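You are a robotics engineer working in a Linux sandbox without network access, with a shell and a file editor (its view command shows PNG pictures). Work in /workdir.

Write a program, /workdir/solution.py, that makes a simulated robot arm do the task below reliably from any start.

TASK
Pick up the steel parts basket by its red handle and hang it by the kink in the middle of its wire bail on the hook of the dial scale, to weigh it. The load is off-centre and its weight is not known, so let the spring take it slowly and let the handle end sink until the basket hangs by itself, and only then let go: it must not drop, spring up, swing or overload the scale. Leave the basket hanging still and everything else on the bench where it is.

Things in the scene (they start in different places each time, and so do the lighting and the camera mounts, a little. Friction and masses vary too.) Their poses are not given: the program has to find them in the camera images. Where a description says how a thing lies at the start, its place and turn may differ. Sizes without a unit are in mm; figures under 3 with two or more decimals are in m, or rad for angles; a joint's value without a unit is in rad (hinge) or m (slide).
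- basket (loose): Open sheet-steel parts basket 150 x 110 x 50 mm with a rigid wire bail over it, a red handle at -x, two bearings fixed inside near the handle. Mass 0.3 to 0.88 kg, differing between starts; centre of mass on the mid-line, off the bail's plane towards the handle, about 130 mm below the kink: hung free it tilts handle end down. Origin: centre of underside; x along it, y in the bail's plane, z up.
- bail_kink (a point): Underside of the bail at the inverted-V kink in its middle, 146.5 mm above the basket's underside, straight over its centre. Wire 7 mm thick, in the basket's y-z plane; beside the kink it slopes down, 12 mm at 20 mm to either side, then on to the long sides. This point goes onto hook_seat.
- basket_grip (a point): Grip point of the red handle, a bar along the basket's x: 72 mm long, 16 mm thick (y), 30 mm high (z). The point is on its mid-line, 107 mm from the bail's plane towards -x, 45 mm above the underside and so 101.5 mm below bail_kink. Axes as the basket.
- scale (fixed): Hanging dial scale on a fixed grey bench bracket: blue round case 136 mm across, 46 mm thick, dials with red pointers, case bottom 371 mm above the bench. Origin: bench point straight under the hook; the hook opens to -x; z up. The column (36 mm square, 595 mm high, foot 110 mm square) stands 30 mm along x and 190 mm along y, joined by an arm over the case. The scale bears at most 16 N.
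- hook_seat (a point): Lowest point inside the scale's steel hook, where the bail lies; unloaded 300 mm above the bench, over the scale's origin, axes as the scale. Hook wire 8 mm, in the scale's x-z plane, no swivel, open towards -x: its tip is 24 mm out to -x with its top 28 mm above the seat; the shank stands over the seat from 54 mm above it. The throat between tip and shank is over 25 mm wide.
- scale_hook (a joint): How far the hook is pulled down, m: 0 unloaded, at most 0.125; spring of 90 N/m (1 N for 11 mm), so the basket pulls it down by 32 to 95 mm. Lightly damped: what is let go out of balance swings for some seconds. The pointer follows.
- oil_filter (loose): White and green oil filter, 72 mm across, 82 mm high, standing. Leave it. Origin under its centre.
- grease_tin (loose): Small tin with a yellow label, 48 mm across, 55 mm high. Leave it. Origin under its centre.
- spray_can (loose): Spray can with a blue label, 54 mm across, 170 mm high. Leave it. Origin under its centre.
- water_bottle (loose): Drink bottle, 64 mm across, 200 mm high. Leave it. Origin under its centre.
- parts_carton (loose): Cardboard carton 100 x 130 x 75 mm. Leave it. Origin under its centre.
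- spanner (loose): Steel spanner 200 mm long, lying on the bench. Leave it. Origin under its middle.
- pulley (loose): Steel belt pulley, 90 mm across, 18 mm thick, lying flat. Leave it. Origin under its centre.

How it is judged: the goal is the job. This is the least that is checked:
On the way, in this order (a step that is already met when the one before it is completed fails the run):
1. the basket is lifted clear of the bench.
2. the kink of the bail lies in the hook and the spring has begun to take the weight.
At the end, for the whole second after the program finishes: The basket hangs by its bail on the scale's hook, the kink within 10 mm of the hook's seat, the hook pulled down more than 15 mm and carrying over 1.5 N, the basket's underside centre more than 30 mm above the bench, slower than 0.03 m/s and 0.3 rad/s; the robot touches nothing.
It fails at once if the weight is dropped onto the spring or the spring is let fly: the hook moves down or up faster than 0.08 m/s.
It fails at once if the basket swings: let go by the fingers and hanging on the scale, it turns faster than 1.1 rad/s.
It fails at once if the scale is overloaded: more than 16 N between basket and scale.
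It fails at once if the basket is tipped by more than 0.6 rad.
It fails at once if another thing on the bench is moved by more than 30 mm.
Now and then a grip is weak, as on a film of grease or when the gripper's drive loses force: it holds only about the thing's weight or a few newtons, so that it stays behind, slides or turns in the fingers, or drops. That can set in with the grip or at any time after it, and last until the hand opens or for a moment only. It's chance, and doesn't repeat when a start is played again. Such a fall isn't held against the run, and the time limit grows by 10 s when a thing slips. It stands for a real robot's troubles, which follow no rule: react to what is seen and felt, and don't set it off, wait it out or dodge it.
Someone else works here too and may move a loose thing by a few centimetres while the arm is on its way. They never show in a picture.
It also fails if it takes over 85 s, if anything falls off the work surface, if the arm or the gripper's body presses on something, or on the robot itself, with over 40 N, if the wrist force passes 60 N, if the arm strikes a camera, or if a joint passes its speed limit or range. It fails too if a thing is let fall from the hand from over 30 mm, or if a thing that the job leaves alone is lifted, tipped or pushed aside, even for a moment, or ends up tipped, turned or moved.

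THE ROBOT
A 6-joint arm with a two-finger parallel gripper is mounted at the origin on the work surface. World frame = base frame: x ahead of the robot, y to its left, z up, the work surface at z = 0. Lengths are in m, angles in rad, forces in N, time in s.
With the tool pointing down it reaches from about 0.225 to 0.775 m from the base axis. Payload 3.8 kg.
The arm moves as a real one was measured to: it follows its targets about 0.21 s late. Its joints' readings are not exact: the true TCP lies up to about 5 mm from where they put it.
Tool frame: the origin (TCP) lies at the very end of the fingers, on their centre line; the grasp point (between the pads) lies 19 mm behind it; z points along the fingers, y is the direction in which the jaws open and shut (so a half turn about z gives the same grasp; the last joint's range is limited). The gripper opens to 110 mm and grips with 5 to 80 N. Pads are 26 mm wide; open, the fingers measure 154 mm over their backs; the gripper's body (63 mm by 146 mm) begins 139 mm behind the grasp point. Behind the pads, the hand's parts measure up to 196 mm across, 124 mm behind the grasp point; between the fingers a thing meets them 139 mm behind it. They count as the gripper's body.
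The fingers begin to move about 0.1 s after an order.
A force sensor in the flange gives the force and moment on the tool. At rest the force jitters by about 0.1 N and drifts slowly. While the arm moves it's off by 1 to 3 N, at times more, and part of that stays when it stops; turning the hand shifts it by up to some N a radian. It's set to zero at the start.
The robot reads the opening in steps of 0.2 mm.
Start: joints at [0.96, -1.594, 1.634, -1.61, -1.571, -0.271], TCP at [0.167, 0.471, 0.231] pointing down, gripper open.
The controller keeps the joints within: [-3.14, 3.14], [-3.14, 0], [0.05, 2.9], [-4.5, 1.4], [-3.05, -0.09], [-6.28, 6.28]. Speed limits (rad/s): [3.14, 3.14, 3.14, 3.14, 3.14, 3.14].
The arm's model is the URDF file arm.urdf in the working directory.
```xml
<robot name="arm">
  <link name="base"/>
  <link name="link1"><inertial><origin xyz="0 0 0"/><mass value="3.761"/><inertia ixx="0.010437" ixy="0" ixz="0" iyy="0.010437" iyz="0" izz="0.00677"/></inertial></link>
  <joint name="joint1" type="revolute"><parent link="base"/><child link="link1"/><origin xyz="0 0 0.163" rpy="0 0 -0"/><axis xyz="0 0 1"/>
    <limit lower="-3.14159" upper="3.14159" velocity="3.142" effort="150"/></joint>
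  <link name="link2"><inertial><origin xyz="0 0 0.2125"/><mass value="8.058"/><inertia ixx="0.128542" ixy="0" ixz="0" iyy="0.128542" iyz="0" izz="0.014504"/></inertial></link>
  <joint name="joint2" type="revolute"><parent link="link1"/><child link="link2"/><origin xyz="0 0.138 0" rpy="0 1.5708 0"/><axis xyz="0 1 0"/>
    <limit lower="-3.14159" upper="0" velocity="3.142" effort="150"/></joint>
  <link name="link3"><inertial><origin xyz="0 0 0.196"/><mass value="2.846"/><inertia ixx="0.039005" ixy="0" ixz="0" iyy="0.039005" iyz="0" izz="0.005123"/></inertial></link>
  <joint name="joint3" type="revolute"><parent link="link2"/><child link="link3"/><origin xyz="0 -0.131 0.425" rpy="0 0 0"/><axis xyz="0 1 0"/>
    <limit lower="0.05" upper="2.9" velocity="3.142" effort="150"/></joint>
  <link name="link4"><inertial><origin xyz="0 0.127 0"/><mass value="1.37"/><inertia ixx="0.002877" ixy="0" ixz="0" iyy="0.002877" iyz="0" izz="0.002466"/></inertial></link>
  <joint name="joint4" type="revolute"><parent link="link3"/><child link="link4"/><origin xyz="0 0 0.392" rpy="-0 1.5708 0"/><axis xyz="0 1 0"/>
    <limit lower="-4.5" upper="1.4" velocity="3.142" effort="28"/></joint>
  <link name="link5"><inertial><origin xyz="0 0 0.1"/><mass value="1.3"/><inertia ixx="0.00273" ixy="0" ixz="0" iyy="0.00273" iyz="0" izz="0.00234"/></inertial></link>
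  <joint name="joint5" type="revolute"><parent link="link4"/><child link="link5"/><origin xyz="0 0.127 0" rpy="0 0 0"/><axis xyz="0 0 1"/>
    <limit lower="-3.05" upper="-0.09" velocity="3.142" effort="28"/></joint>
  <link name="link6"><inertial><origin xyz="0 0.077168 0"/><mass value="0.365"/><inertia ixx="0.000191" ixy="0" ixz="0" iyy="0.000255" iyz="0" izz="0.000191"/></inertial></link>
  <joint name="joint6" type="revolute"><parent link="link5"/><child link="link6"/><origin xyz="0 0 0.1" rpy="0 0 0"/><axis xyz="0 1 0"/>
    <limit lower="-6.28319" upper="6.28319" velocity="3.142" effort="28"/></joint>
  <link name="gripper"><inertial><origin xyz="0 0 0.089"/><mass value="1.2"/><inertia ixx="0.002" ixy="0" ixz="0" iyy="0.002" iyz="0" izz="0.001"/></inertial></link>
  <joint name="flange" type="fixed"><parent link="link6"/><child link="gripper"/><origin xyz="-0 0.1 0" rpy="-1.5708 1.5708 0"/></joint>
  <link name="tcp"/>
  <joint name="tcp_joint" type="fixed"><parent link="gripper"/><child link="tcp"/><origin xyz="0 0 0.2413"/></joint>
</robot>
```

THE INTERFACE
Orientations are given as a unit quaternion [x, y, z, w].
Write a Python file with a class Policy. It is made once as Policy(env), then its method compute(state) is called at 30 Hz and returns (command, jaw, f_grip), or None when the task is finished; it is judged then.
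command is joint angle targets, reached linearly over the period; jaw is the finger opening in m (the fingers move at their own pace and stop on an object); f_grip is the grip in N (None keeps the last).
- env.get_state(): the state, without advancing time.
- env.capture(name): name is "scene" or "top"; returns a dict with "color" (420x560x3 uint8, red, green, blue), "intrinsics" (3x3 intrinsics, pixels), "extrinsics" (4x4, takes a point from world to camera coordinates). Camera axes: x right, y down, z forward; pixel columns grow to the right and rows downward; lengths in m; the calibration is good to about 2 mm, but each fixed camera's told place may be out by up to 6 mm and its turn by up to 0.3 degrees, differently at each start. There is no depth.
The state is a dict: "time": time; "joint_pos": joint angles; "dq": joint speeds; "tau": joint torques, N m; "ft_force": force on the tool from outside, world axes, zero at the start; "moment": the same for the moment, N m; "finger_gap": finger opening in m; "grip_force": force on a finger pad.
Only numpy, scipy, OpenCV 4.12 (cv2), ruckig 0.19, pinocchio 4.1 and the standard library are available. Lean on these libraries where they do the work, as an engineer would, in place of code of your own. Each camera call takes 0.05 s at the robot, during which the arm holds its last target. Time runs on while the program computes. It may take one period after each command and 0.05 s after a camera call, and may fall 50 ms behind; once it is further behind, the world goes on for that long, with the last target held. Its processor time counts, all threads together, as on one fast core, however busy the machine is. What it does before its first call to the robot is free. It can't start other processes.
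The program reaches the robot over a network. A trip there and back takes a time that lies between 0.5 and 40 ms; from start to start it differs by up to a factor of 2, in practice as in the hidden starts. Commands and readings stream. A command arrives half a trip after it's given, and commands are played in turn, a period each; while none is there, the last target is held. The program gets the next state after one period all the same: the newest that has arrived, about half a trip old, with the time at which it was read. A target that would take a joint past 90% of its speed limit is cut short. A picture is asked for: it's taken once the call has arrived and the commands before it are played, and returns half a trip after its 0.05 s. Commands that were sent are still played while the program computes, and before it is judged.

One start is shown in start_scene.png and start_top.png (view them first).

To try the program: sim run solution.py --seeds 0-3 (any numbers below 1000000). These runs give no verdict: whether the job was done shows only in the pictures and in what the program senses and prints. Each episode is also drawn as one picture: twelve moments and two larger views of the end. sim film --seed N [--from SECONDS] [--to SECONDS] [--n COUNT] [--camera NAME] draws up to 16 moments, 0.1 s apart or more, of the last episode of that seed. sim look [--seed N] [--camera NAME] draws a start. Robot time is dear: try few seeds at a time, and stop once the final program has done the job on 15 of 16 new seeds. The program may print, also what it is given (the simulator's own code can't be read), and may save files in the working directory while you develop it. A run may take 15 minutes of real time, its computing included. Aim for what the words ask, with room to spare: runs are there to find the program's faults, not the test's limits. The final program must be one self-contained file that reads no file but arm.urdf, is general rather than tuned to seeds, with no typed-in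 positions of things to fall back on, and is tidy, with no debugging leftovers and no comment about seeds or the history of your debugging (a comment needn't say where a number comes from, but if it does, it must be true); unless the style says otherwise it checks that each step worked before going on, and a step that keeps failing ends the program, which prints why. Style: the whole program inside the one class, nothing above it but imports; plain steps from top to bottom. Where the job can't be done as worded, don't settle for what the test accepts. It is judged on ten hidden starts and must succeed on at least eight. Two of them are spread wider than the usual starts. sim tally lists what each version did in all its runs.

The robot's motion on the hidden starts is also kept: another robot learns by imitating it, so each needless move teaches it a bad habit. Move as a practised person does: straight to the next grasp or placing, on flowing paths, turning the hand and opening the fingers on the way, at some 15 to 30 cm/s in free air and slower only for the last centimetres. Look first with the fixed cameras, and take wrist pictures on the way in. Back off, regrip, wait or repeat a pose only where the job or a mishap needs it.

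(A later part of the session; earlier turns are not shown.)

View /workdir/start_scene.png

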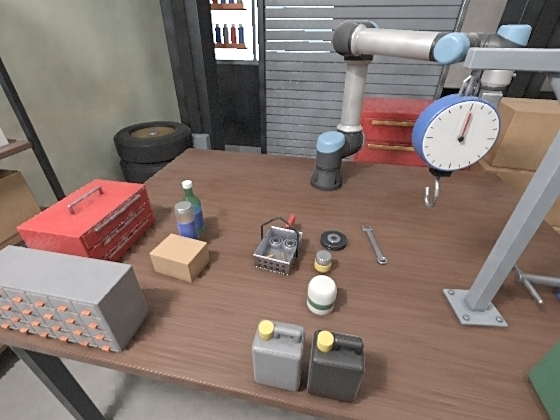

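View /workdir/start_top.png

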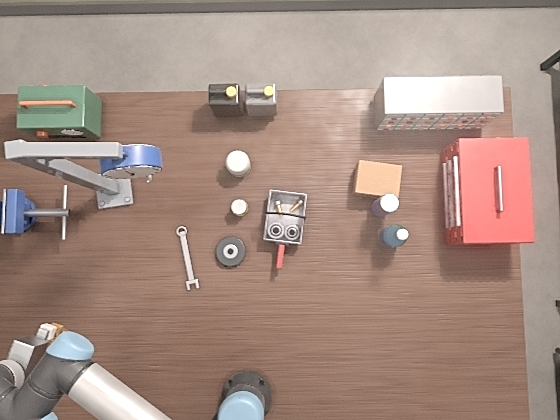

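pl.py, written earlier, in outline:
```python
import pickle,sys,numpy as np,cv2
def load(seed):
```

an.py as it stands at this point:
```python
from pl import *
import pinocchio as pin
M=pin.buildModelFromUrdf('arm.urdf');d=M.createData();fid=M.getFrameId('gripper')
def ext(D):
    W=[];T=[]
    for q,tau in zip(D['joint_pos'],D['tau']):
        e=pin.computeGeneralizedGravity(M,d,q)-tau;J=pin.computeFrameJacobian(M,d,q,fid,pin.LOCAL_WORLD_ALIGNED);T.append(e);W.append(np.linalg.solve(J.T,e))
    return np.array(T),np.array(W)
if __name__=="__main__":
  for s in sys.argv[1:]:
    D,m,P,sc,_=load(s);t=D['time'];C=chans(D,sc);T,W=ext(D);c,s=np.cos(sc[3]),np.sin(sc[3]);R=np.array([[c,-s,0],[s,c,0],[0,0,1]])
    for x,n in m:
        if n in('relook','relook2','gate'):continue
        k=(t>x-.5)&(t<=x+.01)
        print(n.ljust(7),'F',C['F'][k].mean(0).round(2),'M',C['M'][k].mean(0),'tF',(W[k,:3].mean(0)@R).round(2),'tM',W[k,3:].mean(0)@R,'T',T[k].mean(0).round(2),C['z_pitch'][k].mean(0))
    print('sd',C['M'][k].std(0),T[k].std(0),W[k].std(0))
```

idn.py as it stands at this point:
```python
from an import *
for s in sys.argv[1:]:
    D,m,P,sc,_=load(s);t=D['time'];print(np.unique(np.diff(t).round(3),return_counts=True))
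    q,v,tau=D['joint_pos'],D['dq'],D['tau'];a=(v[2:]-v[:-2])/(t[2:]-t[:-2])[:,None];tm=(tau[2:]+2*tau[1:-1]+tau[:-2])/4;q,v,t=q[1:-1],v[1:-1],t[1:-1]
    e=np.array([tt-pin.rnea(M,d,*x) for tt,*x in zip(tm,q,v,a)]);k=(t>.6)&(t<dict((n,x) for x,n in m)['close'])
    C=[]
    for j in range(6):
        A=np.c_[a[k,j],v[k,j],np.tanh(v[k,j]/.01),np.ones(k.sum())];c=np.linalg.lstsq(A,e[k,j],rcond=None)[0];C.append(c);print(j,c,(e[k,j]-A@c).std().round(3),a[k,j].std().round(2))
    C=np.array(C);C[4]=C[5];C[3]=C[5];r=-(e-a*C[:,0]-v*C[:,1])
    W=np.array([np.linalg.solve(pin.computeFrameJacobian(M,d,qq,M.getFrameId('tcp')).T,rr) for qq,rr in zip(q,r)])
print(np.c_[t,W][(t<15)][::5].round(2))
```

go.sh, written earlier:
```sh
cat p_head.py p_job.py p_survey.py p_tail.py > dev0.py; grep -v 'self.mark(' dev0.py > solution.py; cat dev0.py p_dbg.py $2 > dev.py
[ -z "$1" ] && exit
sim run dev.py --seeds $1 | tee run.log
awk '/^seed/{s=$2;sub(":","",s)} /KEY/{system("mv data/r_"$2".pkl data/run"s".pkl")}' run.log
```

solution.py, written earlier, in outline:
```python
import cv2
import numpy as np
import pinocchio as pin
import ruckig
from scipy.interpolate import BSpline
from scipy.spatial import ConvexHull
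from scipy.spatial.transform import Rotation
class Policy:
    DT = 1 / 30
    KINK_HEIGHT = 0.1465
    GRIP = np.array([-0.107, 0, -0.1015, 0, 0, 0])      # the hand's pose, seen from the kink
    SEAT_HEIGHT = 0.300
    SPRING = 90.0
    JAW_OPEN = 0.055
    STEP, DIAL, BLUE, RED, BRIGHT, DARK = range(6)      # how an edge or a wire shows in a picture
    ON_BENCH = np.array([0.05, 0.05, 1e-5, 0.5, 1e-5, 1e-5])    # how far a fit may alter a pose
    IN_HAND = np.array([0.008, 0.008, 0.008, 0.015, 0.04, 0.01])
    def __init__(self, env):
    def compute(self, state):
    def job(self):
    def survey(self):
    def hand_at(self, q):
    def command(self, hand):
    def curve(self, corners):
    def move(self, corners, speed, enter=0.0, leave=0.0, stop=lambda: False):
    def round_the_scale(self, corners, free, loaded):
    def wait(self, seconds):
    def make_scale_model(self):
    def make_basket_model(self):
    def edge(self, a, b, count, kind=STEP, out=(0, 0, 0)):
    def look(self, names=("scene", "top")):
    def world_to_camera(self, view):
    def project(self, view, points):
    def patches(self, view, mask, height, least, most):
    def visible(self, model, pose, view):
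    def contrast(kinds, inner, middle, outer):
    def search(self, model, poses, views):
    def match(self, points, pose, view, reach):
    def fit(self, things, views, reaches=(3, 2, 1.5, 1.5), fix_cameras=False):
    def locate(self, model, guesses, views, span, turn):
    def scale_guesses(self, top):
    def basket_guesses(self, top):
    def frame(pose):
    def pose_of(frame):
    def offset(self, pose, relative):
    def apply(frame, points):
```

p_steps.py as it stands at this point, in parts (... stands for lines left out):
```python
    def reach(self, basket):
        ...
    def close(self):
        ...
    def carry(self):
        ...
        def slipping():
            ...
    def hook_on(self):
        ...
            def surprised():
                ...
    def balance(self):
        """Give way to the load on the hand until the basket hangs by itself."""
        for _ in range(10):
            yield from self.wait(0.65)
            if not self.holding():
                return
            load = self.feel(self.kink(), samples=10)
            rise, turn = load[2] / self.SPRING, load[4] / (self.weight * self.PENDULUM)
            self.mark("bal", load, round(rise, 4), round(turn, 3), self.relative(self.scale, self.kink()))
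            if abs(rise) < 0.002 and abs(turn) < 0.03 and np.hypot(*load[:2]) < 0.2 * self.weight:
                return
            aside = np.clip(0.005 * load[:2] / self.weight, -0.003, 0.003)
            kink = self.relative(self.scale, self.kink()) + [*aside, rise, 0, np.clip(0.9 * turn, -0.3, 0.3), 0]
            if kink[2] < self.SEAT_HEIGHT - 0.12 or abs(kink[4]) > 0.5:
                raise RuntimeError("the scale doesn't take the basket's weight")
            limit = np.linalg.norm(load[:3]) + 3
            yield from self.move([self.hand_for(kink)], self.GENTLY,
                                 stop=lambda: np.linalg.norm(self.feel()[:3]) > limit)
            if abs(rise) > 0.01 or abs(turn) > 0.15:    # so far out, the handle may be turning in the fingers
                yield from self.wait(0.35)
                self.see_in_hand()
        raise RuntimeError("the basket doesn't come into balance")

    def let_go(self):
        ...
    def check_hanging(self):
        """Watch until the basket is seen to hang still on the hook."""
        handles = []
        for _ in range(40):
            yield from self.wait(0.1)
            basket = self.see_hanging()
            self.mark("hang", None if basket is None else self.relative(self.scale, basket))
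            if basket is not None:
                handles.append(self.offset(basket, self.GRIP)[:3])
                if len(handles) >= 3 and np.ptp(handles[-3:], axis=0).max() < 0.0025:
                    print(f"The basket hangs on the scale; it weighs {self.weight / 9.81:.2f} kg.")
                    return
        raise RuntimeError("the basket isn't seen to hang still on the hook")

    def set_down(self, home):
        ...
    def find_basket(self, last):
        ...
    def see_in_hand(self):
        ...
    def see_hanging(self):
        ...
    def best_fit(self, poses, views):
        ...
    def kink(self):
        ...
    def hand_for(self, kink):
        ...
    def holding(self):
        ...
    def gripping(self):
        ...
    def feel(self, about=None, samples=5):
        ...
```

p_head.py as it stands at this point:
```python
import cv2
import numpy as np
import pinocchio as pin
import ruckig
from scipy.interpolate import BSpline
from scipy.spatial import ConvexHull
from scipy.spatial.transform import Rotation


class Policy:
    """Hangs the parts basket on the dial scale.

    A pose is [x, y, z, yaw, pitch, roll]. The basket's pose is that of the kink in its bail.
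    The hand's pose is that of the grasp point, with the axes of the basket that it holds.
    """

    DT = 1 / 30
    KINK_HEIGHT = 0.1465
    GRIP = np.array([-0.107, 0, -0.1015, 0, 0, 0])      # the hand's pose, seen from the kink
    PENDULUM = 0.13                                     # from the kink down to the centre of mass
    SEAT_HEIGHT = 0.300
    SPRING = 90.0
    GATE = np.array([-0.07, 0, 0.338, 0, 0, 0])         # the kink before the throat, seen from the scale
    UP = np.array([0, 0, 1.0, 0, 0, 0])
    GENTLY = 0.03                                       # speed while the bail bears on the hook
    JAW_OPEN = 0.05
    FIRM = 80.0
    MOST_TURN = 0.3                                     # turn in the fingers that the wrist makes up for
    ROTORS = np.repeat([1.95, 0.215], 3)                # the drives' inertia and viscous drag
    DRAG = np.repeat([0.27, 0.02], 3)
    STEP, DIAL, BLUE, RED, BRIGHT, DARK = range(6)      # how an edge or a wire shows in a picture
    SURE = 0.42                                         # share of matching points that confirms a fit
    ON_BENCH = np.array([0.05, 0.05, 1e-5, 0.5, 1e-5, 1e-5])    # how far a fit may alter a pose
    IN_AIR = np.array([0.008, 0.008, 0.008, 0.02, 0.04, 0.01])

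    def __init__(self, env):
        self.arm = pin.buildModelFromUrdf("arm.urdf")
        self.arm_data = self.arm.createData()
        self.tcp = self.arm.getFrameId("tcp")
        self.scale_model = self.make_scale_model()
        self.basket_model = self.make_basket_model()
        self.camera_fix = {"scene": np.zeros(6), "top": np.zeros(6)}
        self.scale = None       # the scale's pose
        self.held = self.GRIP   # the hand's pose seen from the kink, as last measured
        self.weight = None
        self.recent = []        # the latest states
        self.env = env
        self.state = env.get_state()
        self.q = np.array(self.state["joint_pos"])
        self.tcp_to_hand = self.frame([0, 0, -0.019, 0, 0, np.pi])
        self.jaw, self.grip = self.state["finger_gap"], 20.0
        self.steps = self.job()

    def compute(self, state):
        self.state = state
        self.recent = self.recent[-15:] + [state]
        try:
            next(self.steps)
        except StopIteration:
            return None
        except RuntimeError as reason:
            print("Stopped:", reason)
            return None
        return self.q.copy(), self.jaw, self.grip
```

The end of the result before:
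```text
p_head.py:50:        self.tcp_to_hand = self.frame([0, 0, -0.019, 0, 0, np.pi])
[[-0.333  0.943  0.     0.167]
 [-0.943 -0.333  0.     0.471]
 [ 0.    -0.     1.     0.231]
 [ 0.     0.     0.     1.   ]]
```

```bash
cd /workdir; bash go.sh 0-2; python3 pl.py 2
```

View /workdir/pics/pl.png

```text
seed 0: ran (27.72 s, 0.25 s of it while the program computed)
  peaks (forces smoothed over 0.04 s; joint_speed as a share of its limit): {'wrist_N': 6.67, 'joint_speed': 0.25}
  printed:
    KEY 12497352
    3.66 relook [ 0.0001 -0.0001  0.0007] 0.85
    4.62 close
    5.19 lift
    8.09 gate
    8.59 inhand [-0.0046  0.0021 -0.0006 -0.0025 -0.0076 -0.0091] 0.7
    8.59 weighed 5.7 -0.198
    14.11 bal [-0.6187  0.0957  0.1718  0.0196  0.0241  0.0072] 0.0019 0.032 [-0.      0.      0.2366  0.0001 -0.1975  0.    ]
    15.24 bal [ 1.3516 -0.2323  0.0642  0.0139 -0.0023 -0.0088] 0.0007 -0.003 [-0.0005  0.0001  0.2387 -0.0001 -0.1687  0.    ]
    16.21 bal [-2.1186  0.097  -0.0135  0.0192  0.0173  0.0166] -0.0002 0.023 [ 0.0006 -0.0001  0.2393  0.0001 -0.1711  0.0001]
    17.27 bal [ 3.7758  0.4035  0.0352  0.0017 -0.0195 -0.0327] 0.0004 -0.026 [-0.001  -0.      0.2394 -0.0001 -0.1509  0.0002]
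    18.41 bal [-3.8523 -0.6788 -0.0868  0.0014  0.0371  0.0246] -0.001 0.05 [ 0.0017  0.0004  0.2395  0.0001 -0.1738  0.    ]
    19.68 bal [ 5.4099  1.388   0.0731  0.0278 -0.0636 -0.0319] 0.0008 -0.086 [-0.0009 -0.0002  0.239   0.     -0.13    0.0004]
    21.18 bal [-4.27   -1.7697 -0.001  -0.0116  0.07    0.0112] -0.0 0.094 [ 0.0019  0.0009  0.2395 -0.0001 -0.2062  0.    ]
    22.74 bal [ 5.5443  2.303  -0.0246  0.0189 -0.0528 -0.0456] -0.0003 -0.071 [-0.0008 -0.0005  0.2399  0.     -0.1225  0.0005]
    24.18 bal [-4.3244 -2.7356 -0.0199 -0.0232  0.0606  0.025 ] -0.0002 0.082 [ 0.002   0.0013  0.2393 -0.0002 -0.1858 -0.    ]
    25.64 bal [ 5.4971  3.0559  0.0554  0.0355 -0.0564 -0.0436] 0.0006 -0.076 [-0.0007 -0.0009  0.2395  0.     -0.1135  0.0006]
    Stopped: the basket doesn't come into balance
seed 1: ran (27.17 s, 0.3 s of it while the program computed)
  peaks (forces smoothed over 0.04 s; joint_speed as a share of its limit): {'wrist_N': 4.2, 'joint_speed': 0.27}
  printed:
    KEY 10362266
    3.88 relook [ 0.0006  0.     -0.0024] 0.8
    4.84 close
    5.41 lift
    8.81 gate
    9.31 inhand [-0.0014 -0.0003 -0.0018 -0.0046 -0.0102 -0.0084] 0.73
    9.31 weighed 3.26 -0.199
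    14.09 bal [-0.6556 -0.6088  0.2956  0.0002  0.0402  0.0047] 0.0033 0.095 [-0.     -0.0001  0.2638 -0.0001 -0.1994 -0.0001]
    15.66 bal [ 2.4544  0.2313 -0.0395  0.0073 -0.0235  0.0061] -0.0004 -0.055 [-0.0009 -0.001   0.2673 -0.0001 -0.1147 -0.0001]
    16.96 bal [-2.5829 -0.8184 -0.0446 -0.0061  0.0057 -0.0017] -0.0005 0.014 [ 0.002  -0.0007  0.2667 -0.0002 -0.1641 -0.0002]
    18.02 bal [ 3.2075  1.7828  0.1087  0.0176  0.0121 -0.0106] 0.0012 0.029 [-0.0008 -0.0018  0.2664  0.0001 -0.1526  0.0001]
    19.12 bal [-2.6262 -3.3191 -0.0776 -0.0166  0.0025 -0.0061] -0.0009 0.006 [ 0.0021  0.0006  0.2675 -0.0005 -0.1263 -0.0005]
    20.19 bal [ 3.002   2.5958  0.0558  0.0214 -0.0214 -0.0101] 0.0006 -0.051 [-0.0008 -0.0021  0.2668 -0.0001 -0.1217 -0.    ]
    21.49 bal [-2.6758 -3.086  -0.0609 -0.0121  0.0247 -0.0036] -0.0007 0.058 [ 0.0021  0.0005  0.2673 -0.0006 -0.1667 -0.0005]
    22.82 bal [ 2.542   2.4423  0.0401  0.0216 -0.0226 -0.008 ] 0.0004 -0.053 [-0.0007 -0.0022  0.2668 -0.0002 -0.1148 -0.0001]
    24.12 bal [-2.3766 -2.8185 -0.0709 -0.0225  0.0113 -0.0113] -0.0008 0.027 [ 0.0022  0.0005  0.2671 -0.0008 -0.1623 -0.0006]
    25.26 bal [ 2.4604  2.5929  0.059   0.0217 -0.0208 -0.0141] 0.0007 -0.049 [-0.0007 -0.0023  0.2665 -0.0003 -0.1389 -0.0001]
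    Stopped: the basket doesn't come into balance
seed 2: ran (27.79 s, 0.15 s of it while the program computed)
  peaks (forces smoothed over 0.04 s; joint_speed as a share of its limit): {'wrist_N': 6.83, 'joint_speed': 0.3}; upsets: ['basket was moved 19 mm at 3.4 s']
  printed:
    KEY 13897357
    3.66 relook [-0.0013 -0.0022 -0.0061] 0.35
    3.66 found [ 0.0168 -0.009  -0.0032] 0.72
    4.93 close
    5.50 lift
    8.90 gate
    9.40 inhand [-0.0003 -0.0004 -0.0003 -0.0075 -0.0091 -0.0097] 0.68
    9.40 weighed 5.92 -0.213
    15.12 bal [-0.5939  0.1304  0.0968  0.028   0.0406  0.0121] 0.0011 0.053 [-0.      0.      0.2342  0.0001 -0.2127  0.    ]
    16.35 bal [ 1.6386 -0.2965  0.0407  0.014  -0.0029  0.0022] 0.0005 -0.004 [-0.0004  0.0001  0.2354 -0.0001 -0.1657  0.    ]
    17.32 bal [-2.8102  0.3459 -0.0101  0.0152  0.0193  0.0041] -0.0001 0.025 [ 0.0008 -0.0001  0.2357  0.0001 -0.1685  0.0001]
    18.42 bal [ 4.7205  0.0818  0.0828 -0.0076 -0.0115 -0.0182] 0.0009 -0.015 [-0.0013  0.0001  0.2359 -0.0002 -0.147   0.0002]
    19.48 bal [-4.3377 -0.286  -0.1265  0.0141  0.01    0.0138] -0.0014 0.013 [ 0.0015  0.0002  0.2365  0.     -0.1596  0.    ]
    20.55 bal [ 4.9279  0.8146  0.0398  0.0163 -0.0375 -0.0078] 0.0004 -0.049 [-0.0012 -0.      0.2355 -0.0001 -0.149   0.0003]
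    21.82 bal [-4.4372 -1.4143  0.021   0.004   0.0615  0.0141] 0.0002 0.08 [ 0.0015  0.0006  0.2356 -0.0001 -0.192  -0.    ]
    23.28 bal [ 4.9685  1.9779  0.0369  0.0076 -0.0503 -0.0222] 0.0004 -0.065 [-0.0012 -0.0005  0.2362 -0.     -0.1212  0.0004]
    24.65 bal [-4.5931 -2.4844 -0.0943 -0.0039  0.0312  0.0045] -0.001 0.041 [ 0.0016  0.0011  0.2363 -0.0002 -0.1791 -0.0001]
    25.85 bal [ 4.8415  2.8772  0.0197  0.0241 -0.0419 -0.0066] 0.0002 -0.054 [-0.0011 -0.0009  0.2357 -0.     -0.1437  0.0005]
    Stopped: the basket doesn't come into balance
seed 0 drawn, picture: /workdir/pics/film_18_0.png
seed 1 drawn, picture: /workdir/pics/film_18_1.png
seed 2 drawn, picture: /workdir/pics/film_18_2.png
3 run
```

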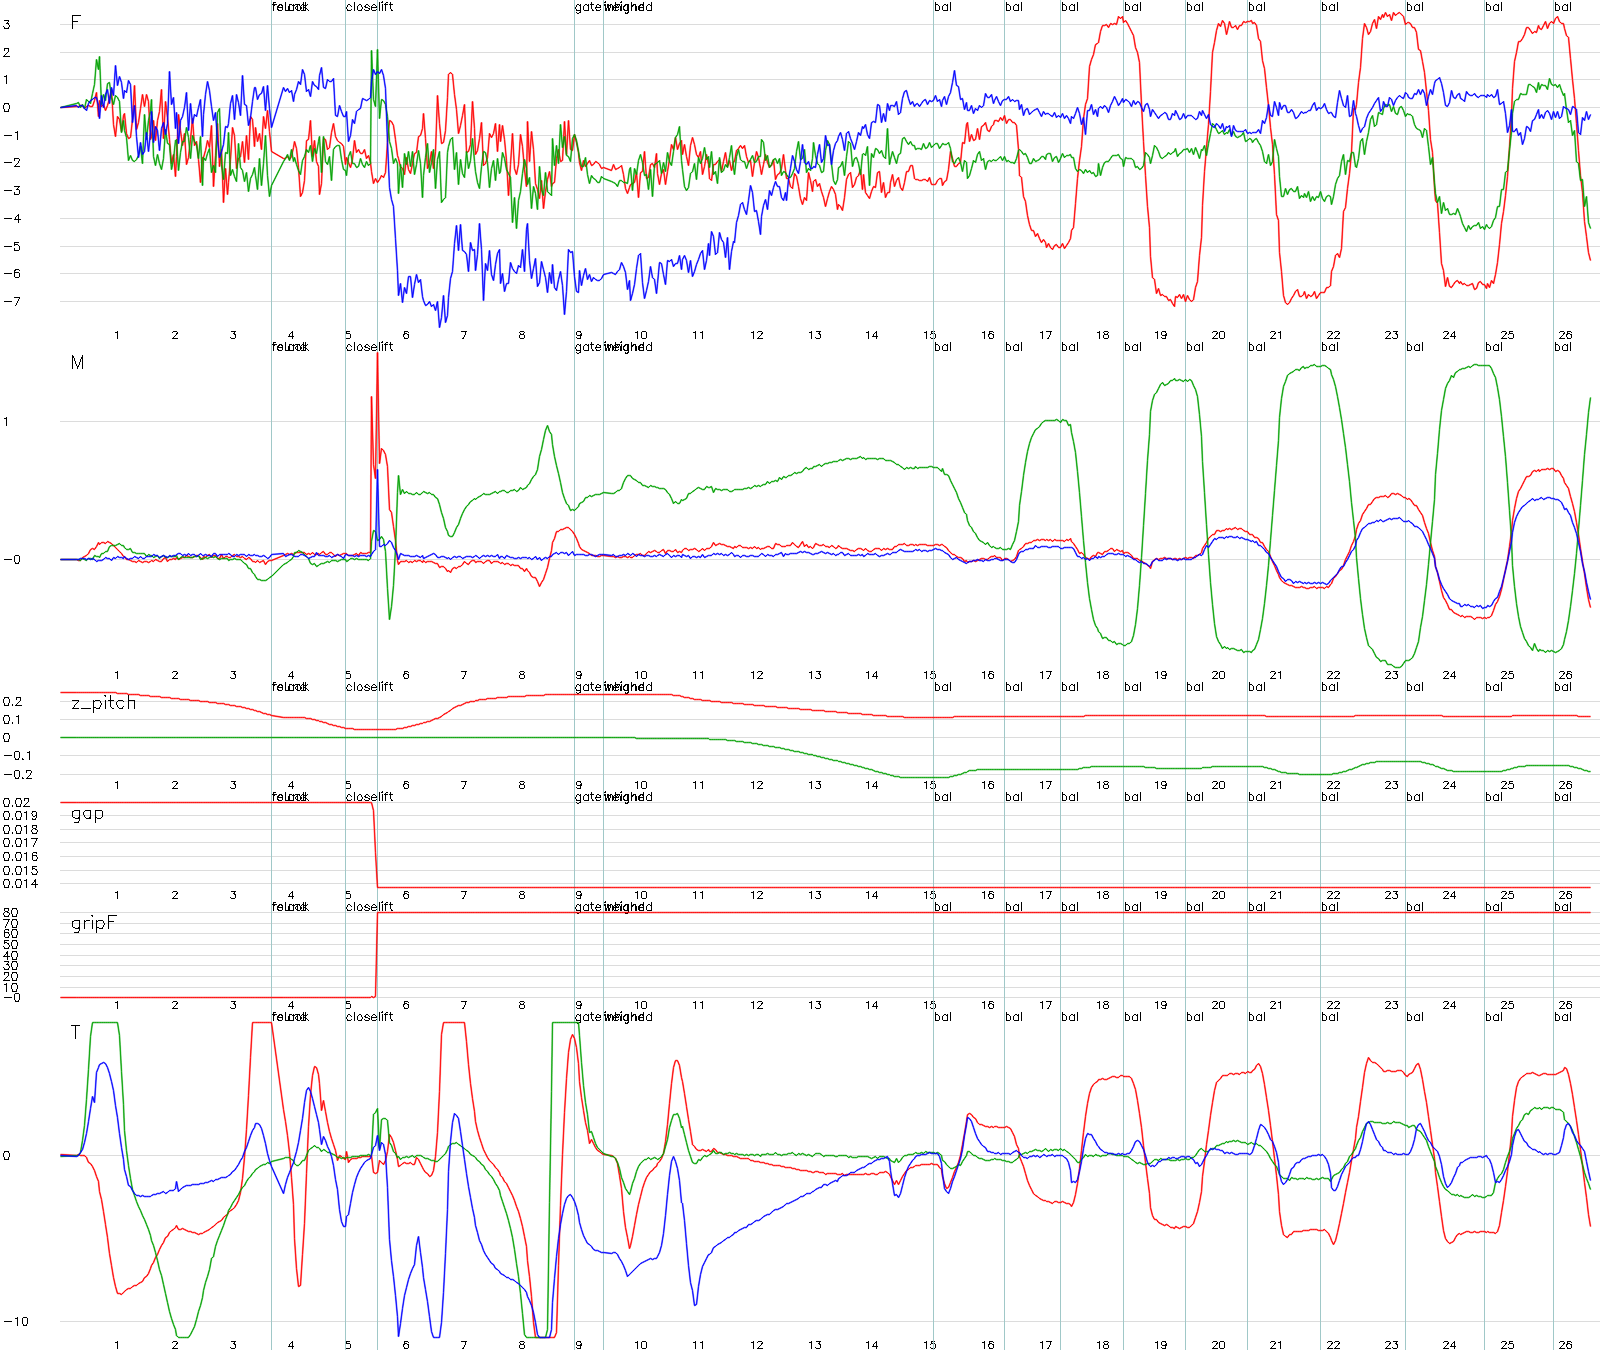

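```bash
cd /workdir; python3 - <<'E'
s=open('p_steps.py').read()
s=s.replace("abs(rise) < 0.002 and abs(turn) < 0.03 and np.hypot(*load[:2]) < 0.2 * self.weight","abs(rise) < 0.002 and abs(turn) < 0.06")
s=s.replace("            aside = np.clip(0.005 * load[:2] / self.weight, -0.003, 0.003)\n","").replace("[*aside, rise","[0, 0, rise")
s=s.replace('''                    print(f"The basket hangs''','''                    self.mark("empty", self.feel(self.kink(), 6))
                    print(f"The basket hangs''')
open('p_steps.py','w').write(s)
E
sed -i 's/0.02, 0.04, 0.01\])/0.02, 0.04, 0.003])/' p_head.py
bash go.sh 5-8; python3 pl.py 7
cat > paths.py <<'E'
from pl import *
ims=[]
for s in sys.argv[1:]:
    D,m,P,sc,_=load(s);p=D['hand'][:,:3,3];im=np.full((640,400,3),255,np.uint8)
    f=lambda p:np.c_[230-p[:,1]*420,340-p[:,0]*420].astype(np.int32);g=lambda p:np.c_[230-p[:,1]*420,620-p[:,2]*420].astype(np.int32)
    for h in(f,g):
        for u in h(p):cv2.circle(im,tuple(map(int,u)),1,(0,0,200),-1)
    c,s_=np.cos(sc[3]),np.sin(sc[3]);R=np.array([[c,-s_],[s_,c]]);cv2.polylines(im,[f(np.array([(.03,.19),(0,.068),(-.023,.068),(-.023,-.068),(.023,-.068),(.023,.068)])@R.T+sc[:2])],False,(255,0,0),2)
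    cv2.circle(im,(230,340),30,0);cv2.putText(im,s,(5,20),0,.6,0);ims.append(im)
cv2.imwrite('pics/paths.png',np.hstack(ims))
E
python3 paths.py 2 5 7 8
```

View /workdir/pics/pl.png

View /workdir/pics/paths.png

```text
seed 5: ran (20.7 s, 0.11 s of it while the program computed)
  peaks (forces smoothed over 0.04 s; joint_speed as a share of its limit): {'wrist_N': 8.54, 'joint_speed': 0.26}
  printed:
    KEY 11945306
    3.18 relook [ 0.0007 -0.0002 -0.0028] 0.84
    4.14 close
    4.71 lift
    7.64 gate
    8.14 inhand [-0.001  -0.0006 -0.0012 -0.0041 -0.0156 -0.0011] 0.73
    8.14 weighed 7.59 -0.223
    14.49 bal [-0.6966  0.3439  0.2733  0.0024  0.0885 -0.0078] 0.003 0.09 [-0.      0.0001  0.2156  0.0001 -0.2225  0.0001]
    15.99 bal [ 0.5096  0.0572 -0.0157  0.0144 -0.0291  0.0092] -0.0002 -0.029 [ 0.      0.0001  0.2187  0.0001 -0.142   0.0001]
    15.99 release
    17.76 away
    18.86 share 0.8
    18.86 hang [-0.0021  0.0002  0.2185  0.0034 -0.1791  0.0021]
    19.07 share 0.76
    19.07 hang [-0.0021  0.0003  0.2185  0.0076 -0.18    0.0019]
    19.28 share 0.79
    19.28 hang [-0.0019  0.      0.2186  0.0011 -0.1831  0.0018]
    19.28 empty [-0.088  -0.0584 -0.0616  0.0102  0.001   0.0138]
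    The basket hangs on the scale; it weighs 0.77 kg.
seed 6: ran (21.54 s, 0.17 s of it while the program computed)
  peaks (forces smoothed over 0.04 s; joint_speed as a share of its limit): {'wrist_N': 9.52, 'joint_speed': 0.23}
  printed:
    KEY 13642985
    3.42 relook [0.0004 0.0001 0.0055] 0.83
    4.38 close
    4.94 lift
    7.97 gate
    8.47 inhand [ 0.0007  0.0011 -0.0005  0.0005 -0.0148 -0.0004] 0.65
    8.47 weighed 8.47 -0.201
    15.03 bal [-0.5319 -0.6255  0.2286 -0.0168  0.0743  0.0007] 0.0025 0.068 [-0.     -0.0001  0.2059 -0.0001 -0.201  -0.0001]
    16.39 bal [ 0.3787 -0.4562 -0.0687 -0.0062 -0.0316  0.0089] -0.0008 -0.029 [ 0.     -0.0001  0.2085 -0.0002 -0.1404 -0.0002]
    16.39 release
    18.59 away
    19.69 share 0.83
    19.69 hang [-0.0003 -0.0013  0.2084  0.0022 -0.1783 -0.0013]
    19.91 share 0.86
    19.91 hang [-0.0002 -0.0014  0.2084 -0.0018 -0.1771 -0.0013]
    20.12 share 0.85
    20.12 hang [-0.0001 -0.0014  0.2085 -0.0018 -0.1763 -0.0013]
    20.12 empty [-0.1784 -0.0931 -0.0799  0.0164 -0.0238  0.0066]
    The basket hangs on the scale; it weighs 0.86 kg.
seed 7: ran (20.58 s, 0.32 s of it while the program computed)
  peaks (forces smoothed over 0.04 s; joint_speed as a share of its limit): {'wrist_N': 4.57, 'joint_speed': 0.25}
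  printed:
    KEY 11856512
    3.66 relook [-0.    -0.    -0.001] 0.84
    4.62 close
    5.18 lift
    8.05 gate
    8.55 inhand [-0.0013 -0.0009  0.0007 -0.0015  0.008   0.0002] 0.53
    8.55 weighed 3.86 -0.296
    14.07 bal [-0.4222 -0.7194  0.206   0.      0.0654  0.0037] 0.0023 0.13 [-0.     -0.0001  0.2571 -0.0001 -0.2958 -0.0001]
    15.80 bal [ 0.6214 -0.1782  0.0917 -0.0047  0.0253  0.004 ] 0.001 0.05 [ 0.     -0.0001  0.2594 -0.0002 -0.1788 -0.0001]
    15.80 release
    17.63 away
    18.73 share 0.71
    18.73 hang [ 0.0006 -0.0018  0.2608 -0.0074 -0.1853 -0.001 ]
    18.95 share 0.71
    18.95 hang [ 0.0007 -0.0019  0.261  -0.0088 -0.1859 -0.0008]
    19.17 share 0.7
    19.17 hang [ 0.0007 -0.0019  0.261  -0.0082 -0.186  -0.001 ]
    19.17 empty [-0.1205 -0.042  -0.0777  0.009   0.0002  0.0048]
    The basket hangs on the scale; it weighs 0.39 kg.
seed 8: ran (20.77 s, 0.17 s of it while the program computed)
  peaks (forces smoothed over 0.04 s; joint_speed as a share of its limit): {'wrist_N': 6.5, 'joint_speed': 0.29}; upsets: ['basket was moved 16 mm at 3.2 s']
  printed:
    KEY 15517367
    3.50 relook [0.0071 0.0092 0.0286] 0.36
    3.50 found [0.0092 0.0132 0.0024] 0.77
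    4.83 close
    5.39 lift
    8.59 gate
    9.09 inhand [-0.0022  0.0022  0.0006 -0.0094 -0.0062  0.0008] 0.66
    9.09 weighed 5.58 -0.206
    14.64 bal [-0.0155  0.0501  0.1068 -0.0017  0.0443  0.0029] 0.0012 0.061 [ 0.      0.      0.238   0.     -0.2062  0.    ]
    15.94 bal [ 0.5388 -0.1513  0.0146 -0.0109  0.0038 -0.0097] 0.0002 0.005 [ 0.0001 -0.      0.2392 -0.     -0.1514 -0.    ]
    15.94 release
    17.81 away
    18.91 share 0.79
    18.91 hang [-0.0001 -0.0006  0.2398  0.005  -0.1746 -0.001 ]
    19.12 share 0.81
    19.12 hang [ 0.0002 -0.0006  0.2397  0.0067 -0.1724 -0.0011]
    19.35 share 0.81
    19.35 hang [ 0.0001 -0.0006  0.2397  0.0068 -0.1724 -0.0011]
    19.35 empty [-0.0827 -0.0123 -0.0131  0.0051  0.0027  0.0004]
    The basket hangs on the scale; it weighs 0.57 kg.
seed 5 drawn, picture: /workdir/pics/film_22_5.png
seed 6 drawn, picture: /workdir/pics/film_22_6.png
seed 7 drawn, picture: /workdir/pics/film_22_7.png
seed 8 drawn, picture: /workdir/pics/film_22_8.png
4 run
```

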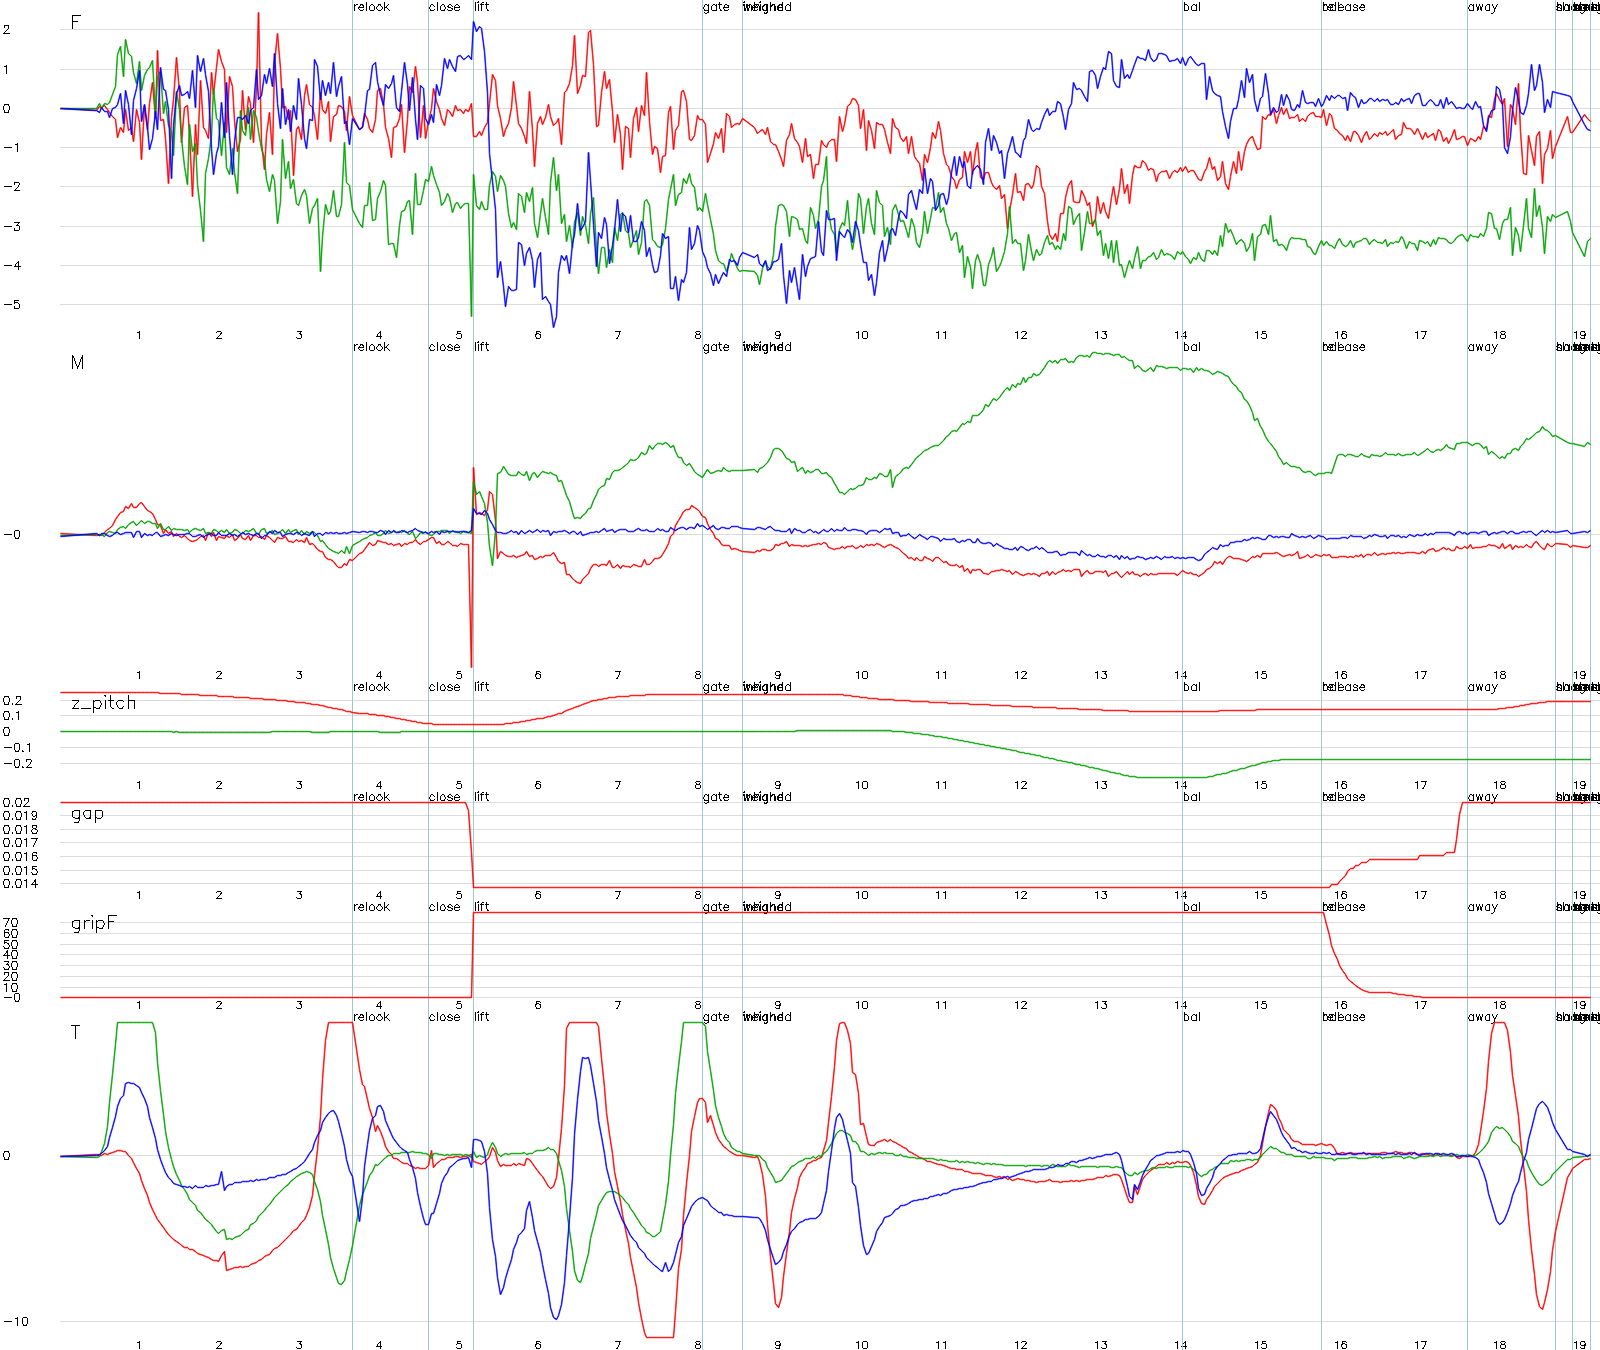

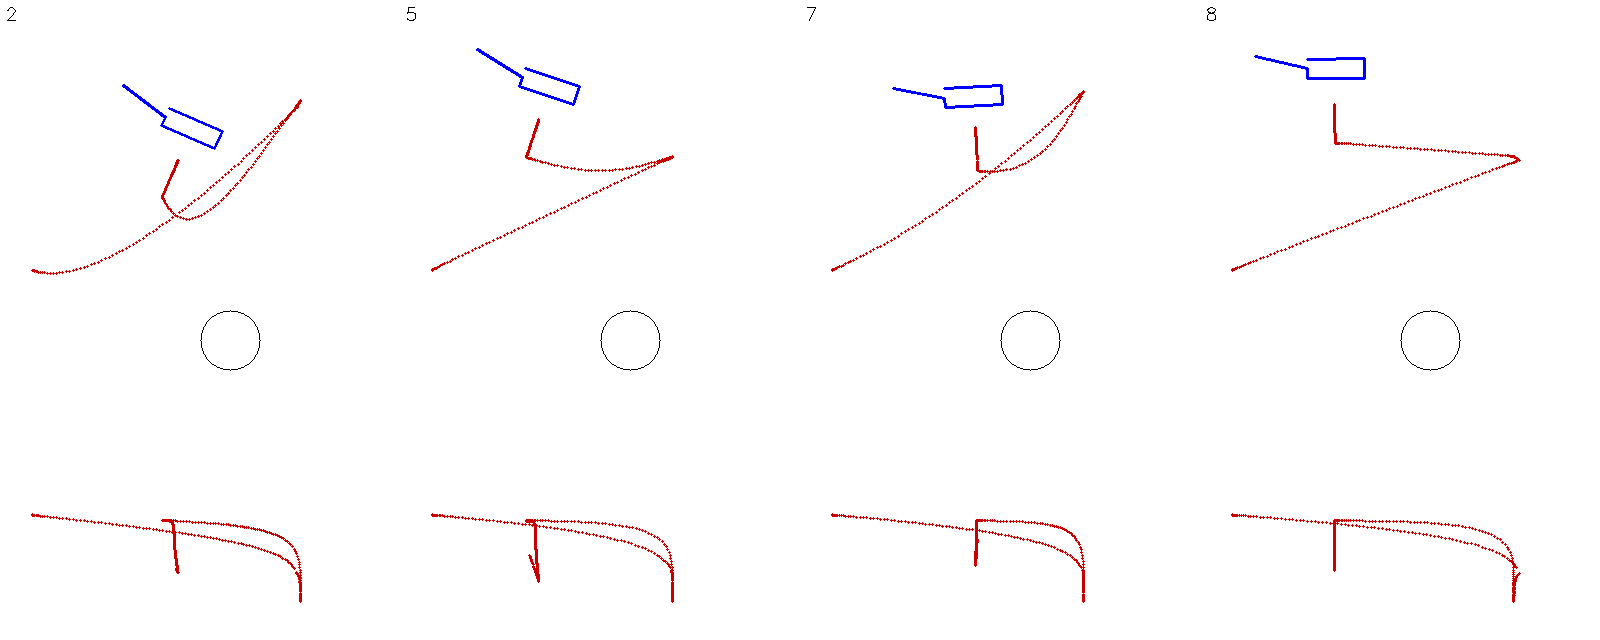

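```bash
cd /workdir; cat > idn.py <<'E'
from an import *
A=[];B=[]
def win(D,i,n):
    t,q,v,tau=(D[k][i-n+1:i+1] for k in('time','joint_pos','dq','tau'));w=np.r_[np.diff(t),0]+np.r_[0,np.diff(t)]
    return [np.average(x,axis=0,weights=w) for x in(q,v,tau)]+[(v[-1]-v[0])/(t[-1]-t[0]),(tau[-1]-tau[0])/(t[-1]-t[0]),np.diff(t).max()]
for s in range(9):
    D,m,P,sc,_=load(s);t=D['time'];mk={n:x for x,n in m}
    for i in range(9,len(t),2):
        if not(t[i]<mk['close']+.3 or (t[i]>15 and D['finger_gap'][i-9]>.018)):continue
        q,v,tau,a,dt,g=win(D,i,9)
        if g>.04:continue
        Y=pin.computeJointTorqueRegressor(M,d,q,v,a).copy();big=np.array([1,1,1,0,0,0])
        A.append(np.c_[Y[:,[50,51,52,53,23,13,43]],a*big,a*(1-big),v*big,v*(1-big),dt]);B.append(tau-pin.rnea(M,d,q,v,a))
A=np.array(A);B=np.array(B);w=np.array([1,1,1,3,3,3])
for cols in(range(12),[0,2,7,8,9,10,11],[0,2,4,5,7,8,9,10,11],[0,2,4,5,7,8,9,10],[7,8,9,10]):
    a=A[:,:,list(cols)];c=np.linalg.lstsq((a*w[:,None]).reshape(-1,a.shape[2]),(B*w).ravel(),rcond=None)[0];r=B-a@c
    print(list(c.round(4).tolist()),np.sqrt((r**2).mean(0)))
from solution import Policy
class E:
    def get_state(s):return dict(joint_pos=np.zeros(6),finger_gap=0)
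for s in (5,7):
    D,m,P,sc,_=load(s);t=D['time'];p=Policy(E());p.tcp_to_hand=p.tcp_to_hand@np.linalg.inv(p.hand_at(D['joint_pos'][20]))@D['hand'][20]
    for x,n in m:
        if n in('weighed','bal'):
            i=np.searchsorted(t,x)
            for j in range(i-12,i+1,2):
                p.recent=[{k:D[k][u] for k in D} for u in range(j-10,j+1)];p.state=p.recent[-1];print(s,n,j-i,p.feel(p.kink(),5),D['dq'][j][:4])
E
python3 idn.py
```

```text
[0.0467, -0.0001, 0.0102, -0.0001, -0.0174, -0.0085, -0.0024, 1.9465, 0.2156, 0.2167, 0.0201, -0.0022] [0.018 0.024 0.026 0.004 0.015 0.004]
[0.0083, 0.0147, 1.9618, 0.2167, 0.2197, 0.0261, -0.002] [0.017 0.038 0.023 0.013 0.015 0.004]
[0.0219, 0.0106, -0.0077, 0.0025, 1.9503, 0.2156, 0.2167, 0.0202, -0.0022] [0.018 0.024 0.026 0.004 0.015 0.004]
[0.0219, 0.0109, -0.0076, 0.0011, 1.9491, 0.2154, 0.2528, 0.0211] [0.02  0.037 0.028 0.004 0.014 0.004]
[1.962, 0.2167, 0.2435, 0.0283] [0.018 0.039 0.057 0.026 0.015 0.005]
5 weighed -12 [-0.047  0.397 -7.505  0.003 -0.183 -0.027] [ 0.05   0.049 -0.045 -0.002]
5 weighed -10 [-0.085  0.223 -7.546  0.    -0.201 -0.015] [ 0.027  0.027 -0.024 -0.001]
5 weighed -8 [ 0.035  0.016 -7.428  0.009 -0.159  0.002] [ 0.013  0.015 -0.015 -0.001]
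5 weighed -6 [ 0.024  0.1   -7.461 -0.026 -0.16  -0.005] [ 0.007  0.008 -0.008  0.001]
5 weighed -4 [-0.115 -0.001 -7.594 -0.009 -0.212  0.007] [ 0.004  0.004 -0.004  0.001]
5 weighed -2 [-0.112 -0.006 -7.565 -0.014 -0.217 -0.004] [ 0.003  0.003 -0.002 -0.   ]
5 weighed 0 [-0.107  0.007 -7.585 -0.021 -0.221 -0.009] [ 0.002  0.002 -0.    -0.   ]
5 bal -12 [-0.608  0.333  0.263  0.006  0.091  0.001] [ 0.002  0.002  0.007 -0.018]
5 bal -10 [-0.605  0.376  0.26   0.001  0.097  0.006] [ 0.001  0.002  0.004 -0.01 ]
5 bal -8 [-0.679  0.249  0.282  0.011  0.09   0.02 ] [ 0.    -0.     0.001 -0.005]
5 bal -6 [-0.787  0.253  0.305  0.016  0.079  0.008] [ 0.001 -0.     0.001 -0.004]
5 bal -4 [-0.648  0.389  0.179  0.002  0.075 -0.014] [-0.     0.001 -0.    -0.001]
5 bal -2 [-0.644  0.359  0.188  0.     0.074 -0.009] [ 0.     0.001  0.001 -0.003]
5 bal 0 [-0.76   0.322  0.257  0.006  0.074 -0.003] [ 0.001  0.    -0.    -0.001]
5 bal -12 [ 0.498  0.106  0.035 -0.032  0.029 -0.012] [-0.003  0.001 -0.011  0.022]
5 bal -10 [ 0.43   0.013 -0.157  0.008 -0.045  0.006] [-0.001  0.001 -0.005  0.01 ]
5 bal -8 [ 0.411 -0.106 -0.03   0.031 -0.032  0.02 ] [-0.002 -0.    -0.003  0.007]
5 bal -6 [ 0.501  0.002  0.024  0.012 -0.012  0.009] [ 0.    -0.    -0.002  0.004]
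5 bal -4 [ 0.571  0.127 -0.045  0.007 -0.018 -0.002] [-0.    -0.    -0.001  0.003]
5 bal -2 [0.644 0.081 0.045 0.011 0.01  0.004] [-0.001 -0.001 -0.002  0.003]
5 bal 0 [ 0.534  0.038  0.076  0.014 -0.018  0.013] [ 0.    -0.002 -0.001 -0.   ]
7 weighed -12 [-0.095  0.128 -3.656  0.037 -0.07  -0.01 ] [ 0.071  0.028 -0.02  -0.005]
7 weighed -10 [-0.148  0.045 -3.684  0.029 -0.09  -0.005] [ 0.04   0.015 -0.011 -0.003]
7 weighed -8 [-0.054  0.05  -3.698  0.012 -0.078 -0.002] [ 0.021  0.009 -0.007 -0.001]
7 weighed -6 [-0.034  0.117 -3.729 -0.006 -0.082 -0.016] [ 0.013  0.005 -0.003 -0.001]
7 weighed -4 [-0.128  0.094 -3.797 -0.018 -0.12  -0.016] [ 0.006  0.002 -0.001 -0.002]
7 weighed -2 [-0.14  -0.042 -3.749  0.002 -0.108  0.006] [ 0.004  0.001 -0.001 -0.001]
7 weighed 0 [-0.171 -0.035 -3.803  0.01  -0.118  0.   ] [ 0.001  0.     0.001 -0.002]
7 bal -12 [-0.518 -0.802  0.146  0.01   0.035  0.024] [-0.001 -0.     0.011 -0.022]
7 bal -10 [-0.455 -0.723  0.14  -0.006  0.053  0.011] [-0.001  0.     0.006 -0.012]
7 bal -8 [-0.295 -0.68   0.271 -0.01   0.103  0.   ] [-0.001  0.001  0.001 -0.006]
7 bal -6 [-0.39  -0.68   0.234 -0.005  0.075  0.001] [ 0.     0.     0.002 -0.004]
7 bal -4 [-0.551 -0.726  0.152 -0.001  0.032  0.008] [-0.001  0.     0.001 -0.002]
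7 bal -2 [-0.405 -0.676  0.255 -0.009  0.08  -0.002] [ 0.001  0.    -0.    -0.001]
7 bal 0 [-0.467 -0.664  0.177 -0.005  0.053 -0.005] [ 0.     0.     0.001 -0.001]
7 bal -12 [ 0.32  -0.255 -0.003  0.015  0.004  0.011] [-0.001  0.003 -0.011  0.023]
7 bal -10 [ 0.289 -0.197 -0.003  0.006 -0.023  0.006] [-0.     0.001 -0.006  0.014]
7 bal -8 [ 0.497 -0.077  0.129 -0.019  0.033 -0.01 ] [ 0.     0.001 -0.004  0.01 ]
7 bal -6 [ 0.619 -0.042  0.04  -0.033  0.019 -0.016] [ 0.001  0.001 -0.002  0.006]
7 bal -4 [ 0.552 -0.186  0.042 -0.003  0.     0.005] [-0.     0.001 -0.001  0.002]
7 bal -2 [ 0.559 -0.224  0.073  0.005  0.012  0.01 ] [ 0.     0.001 -0.001  0.001]
7 bal 0 [ 0.565 -0.174  0.051 -0.004  0.003  0.002] [-0.001  0.001  0.     0.   ]
```

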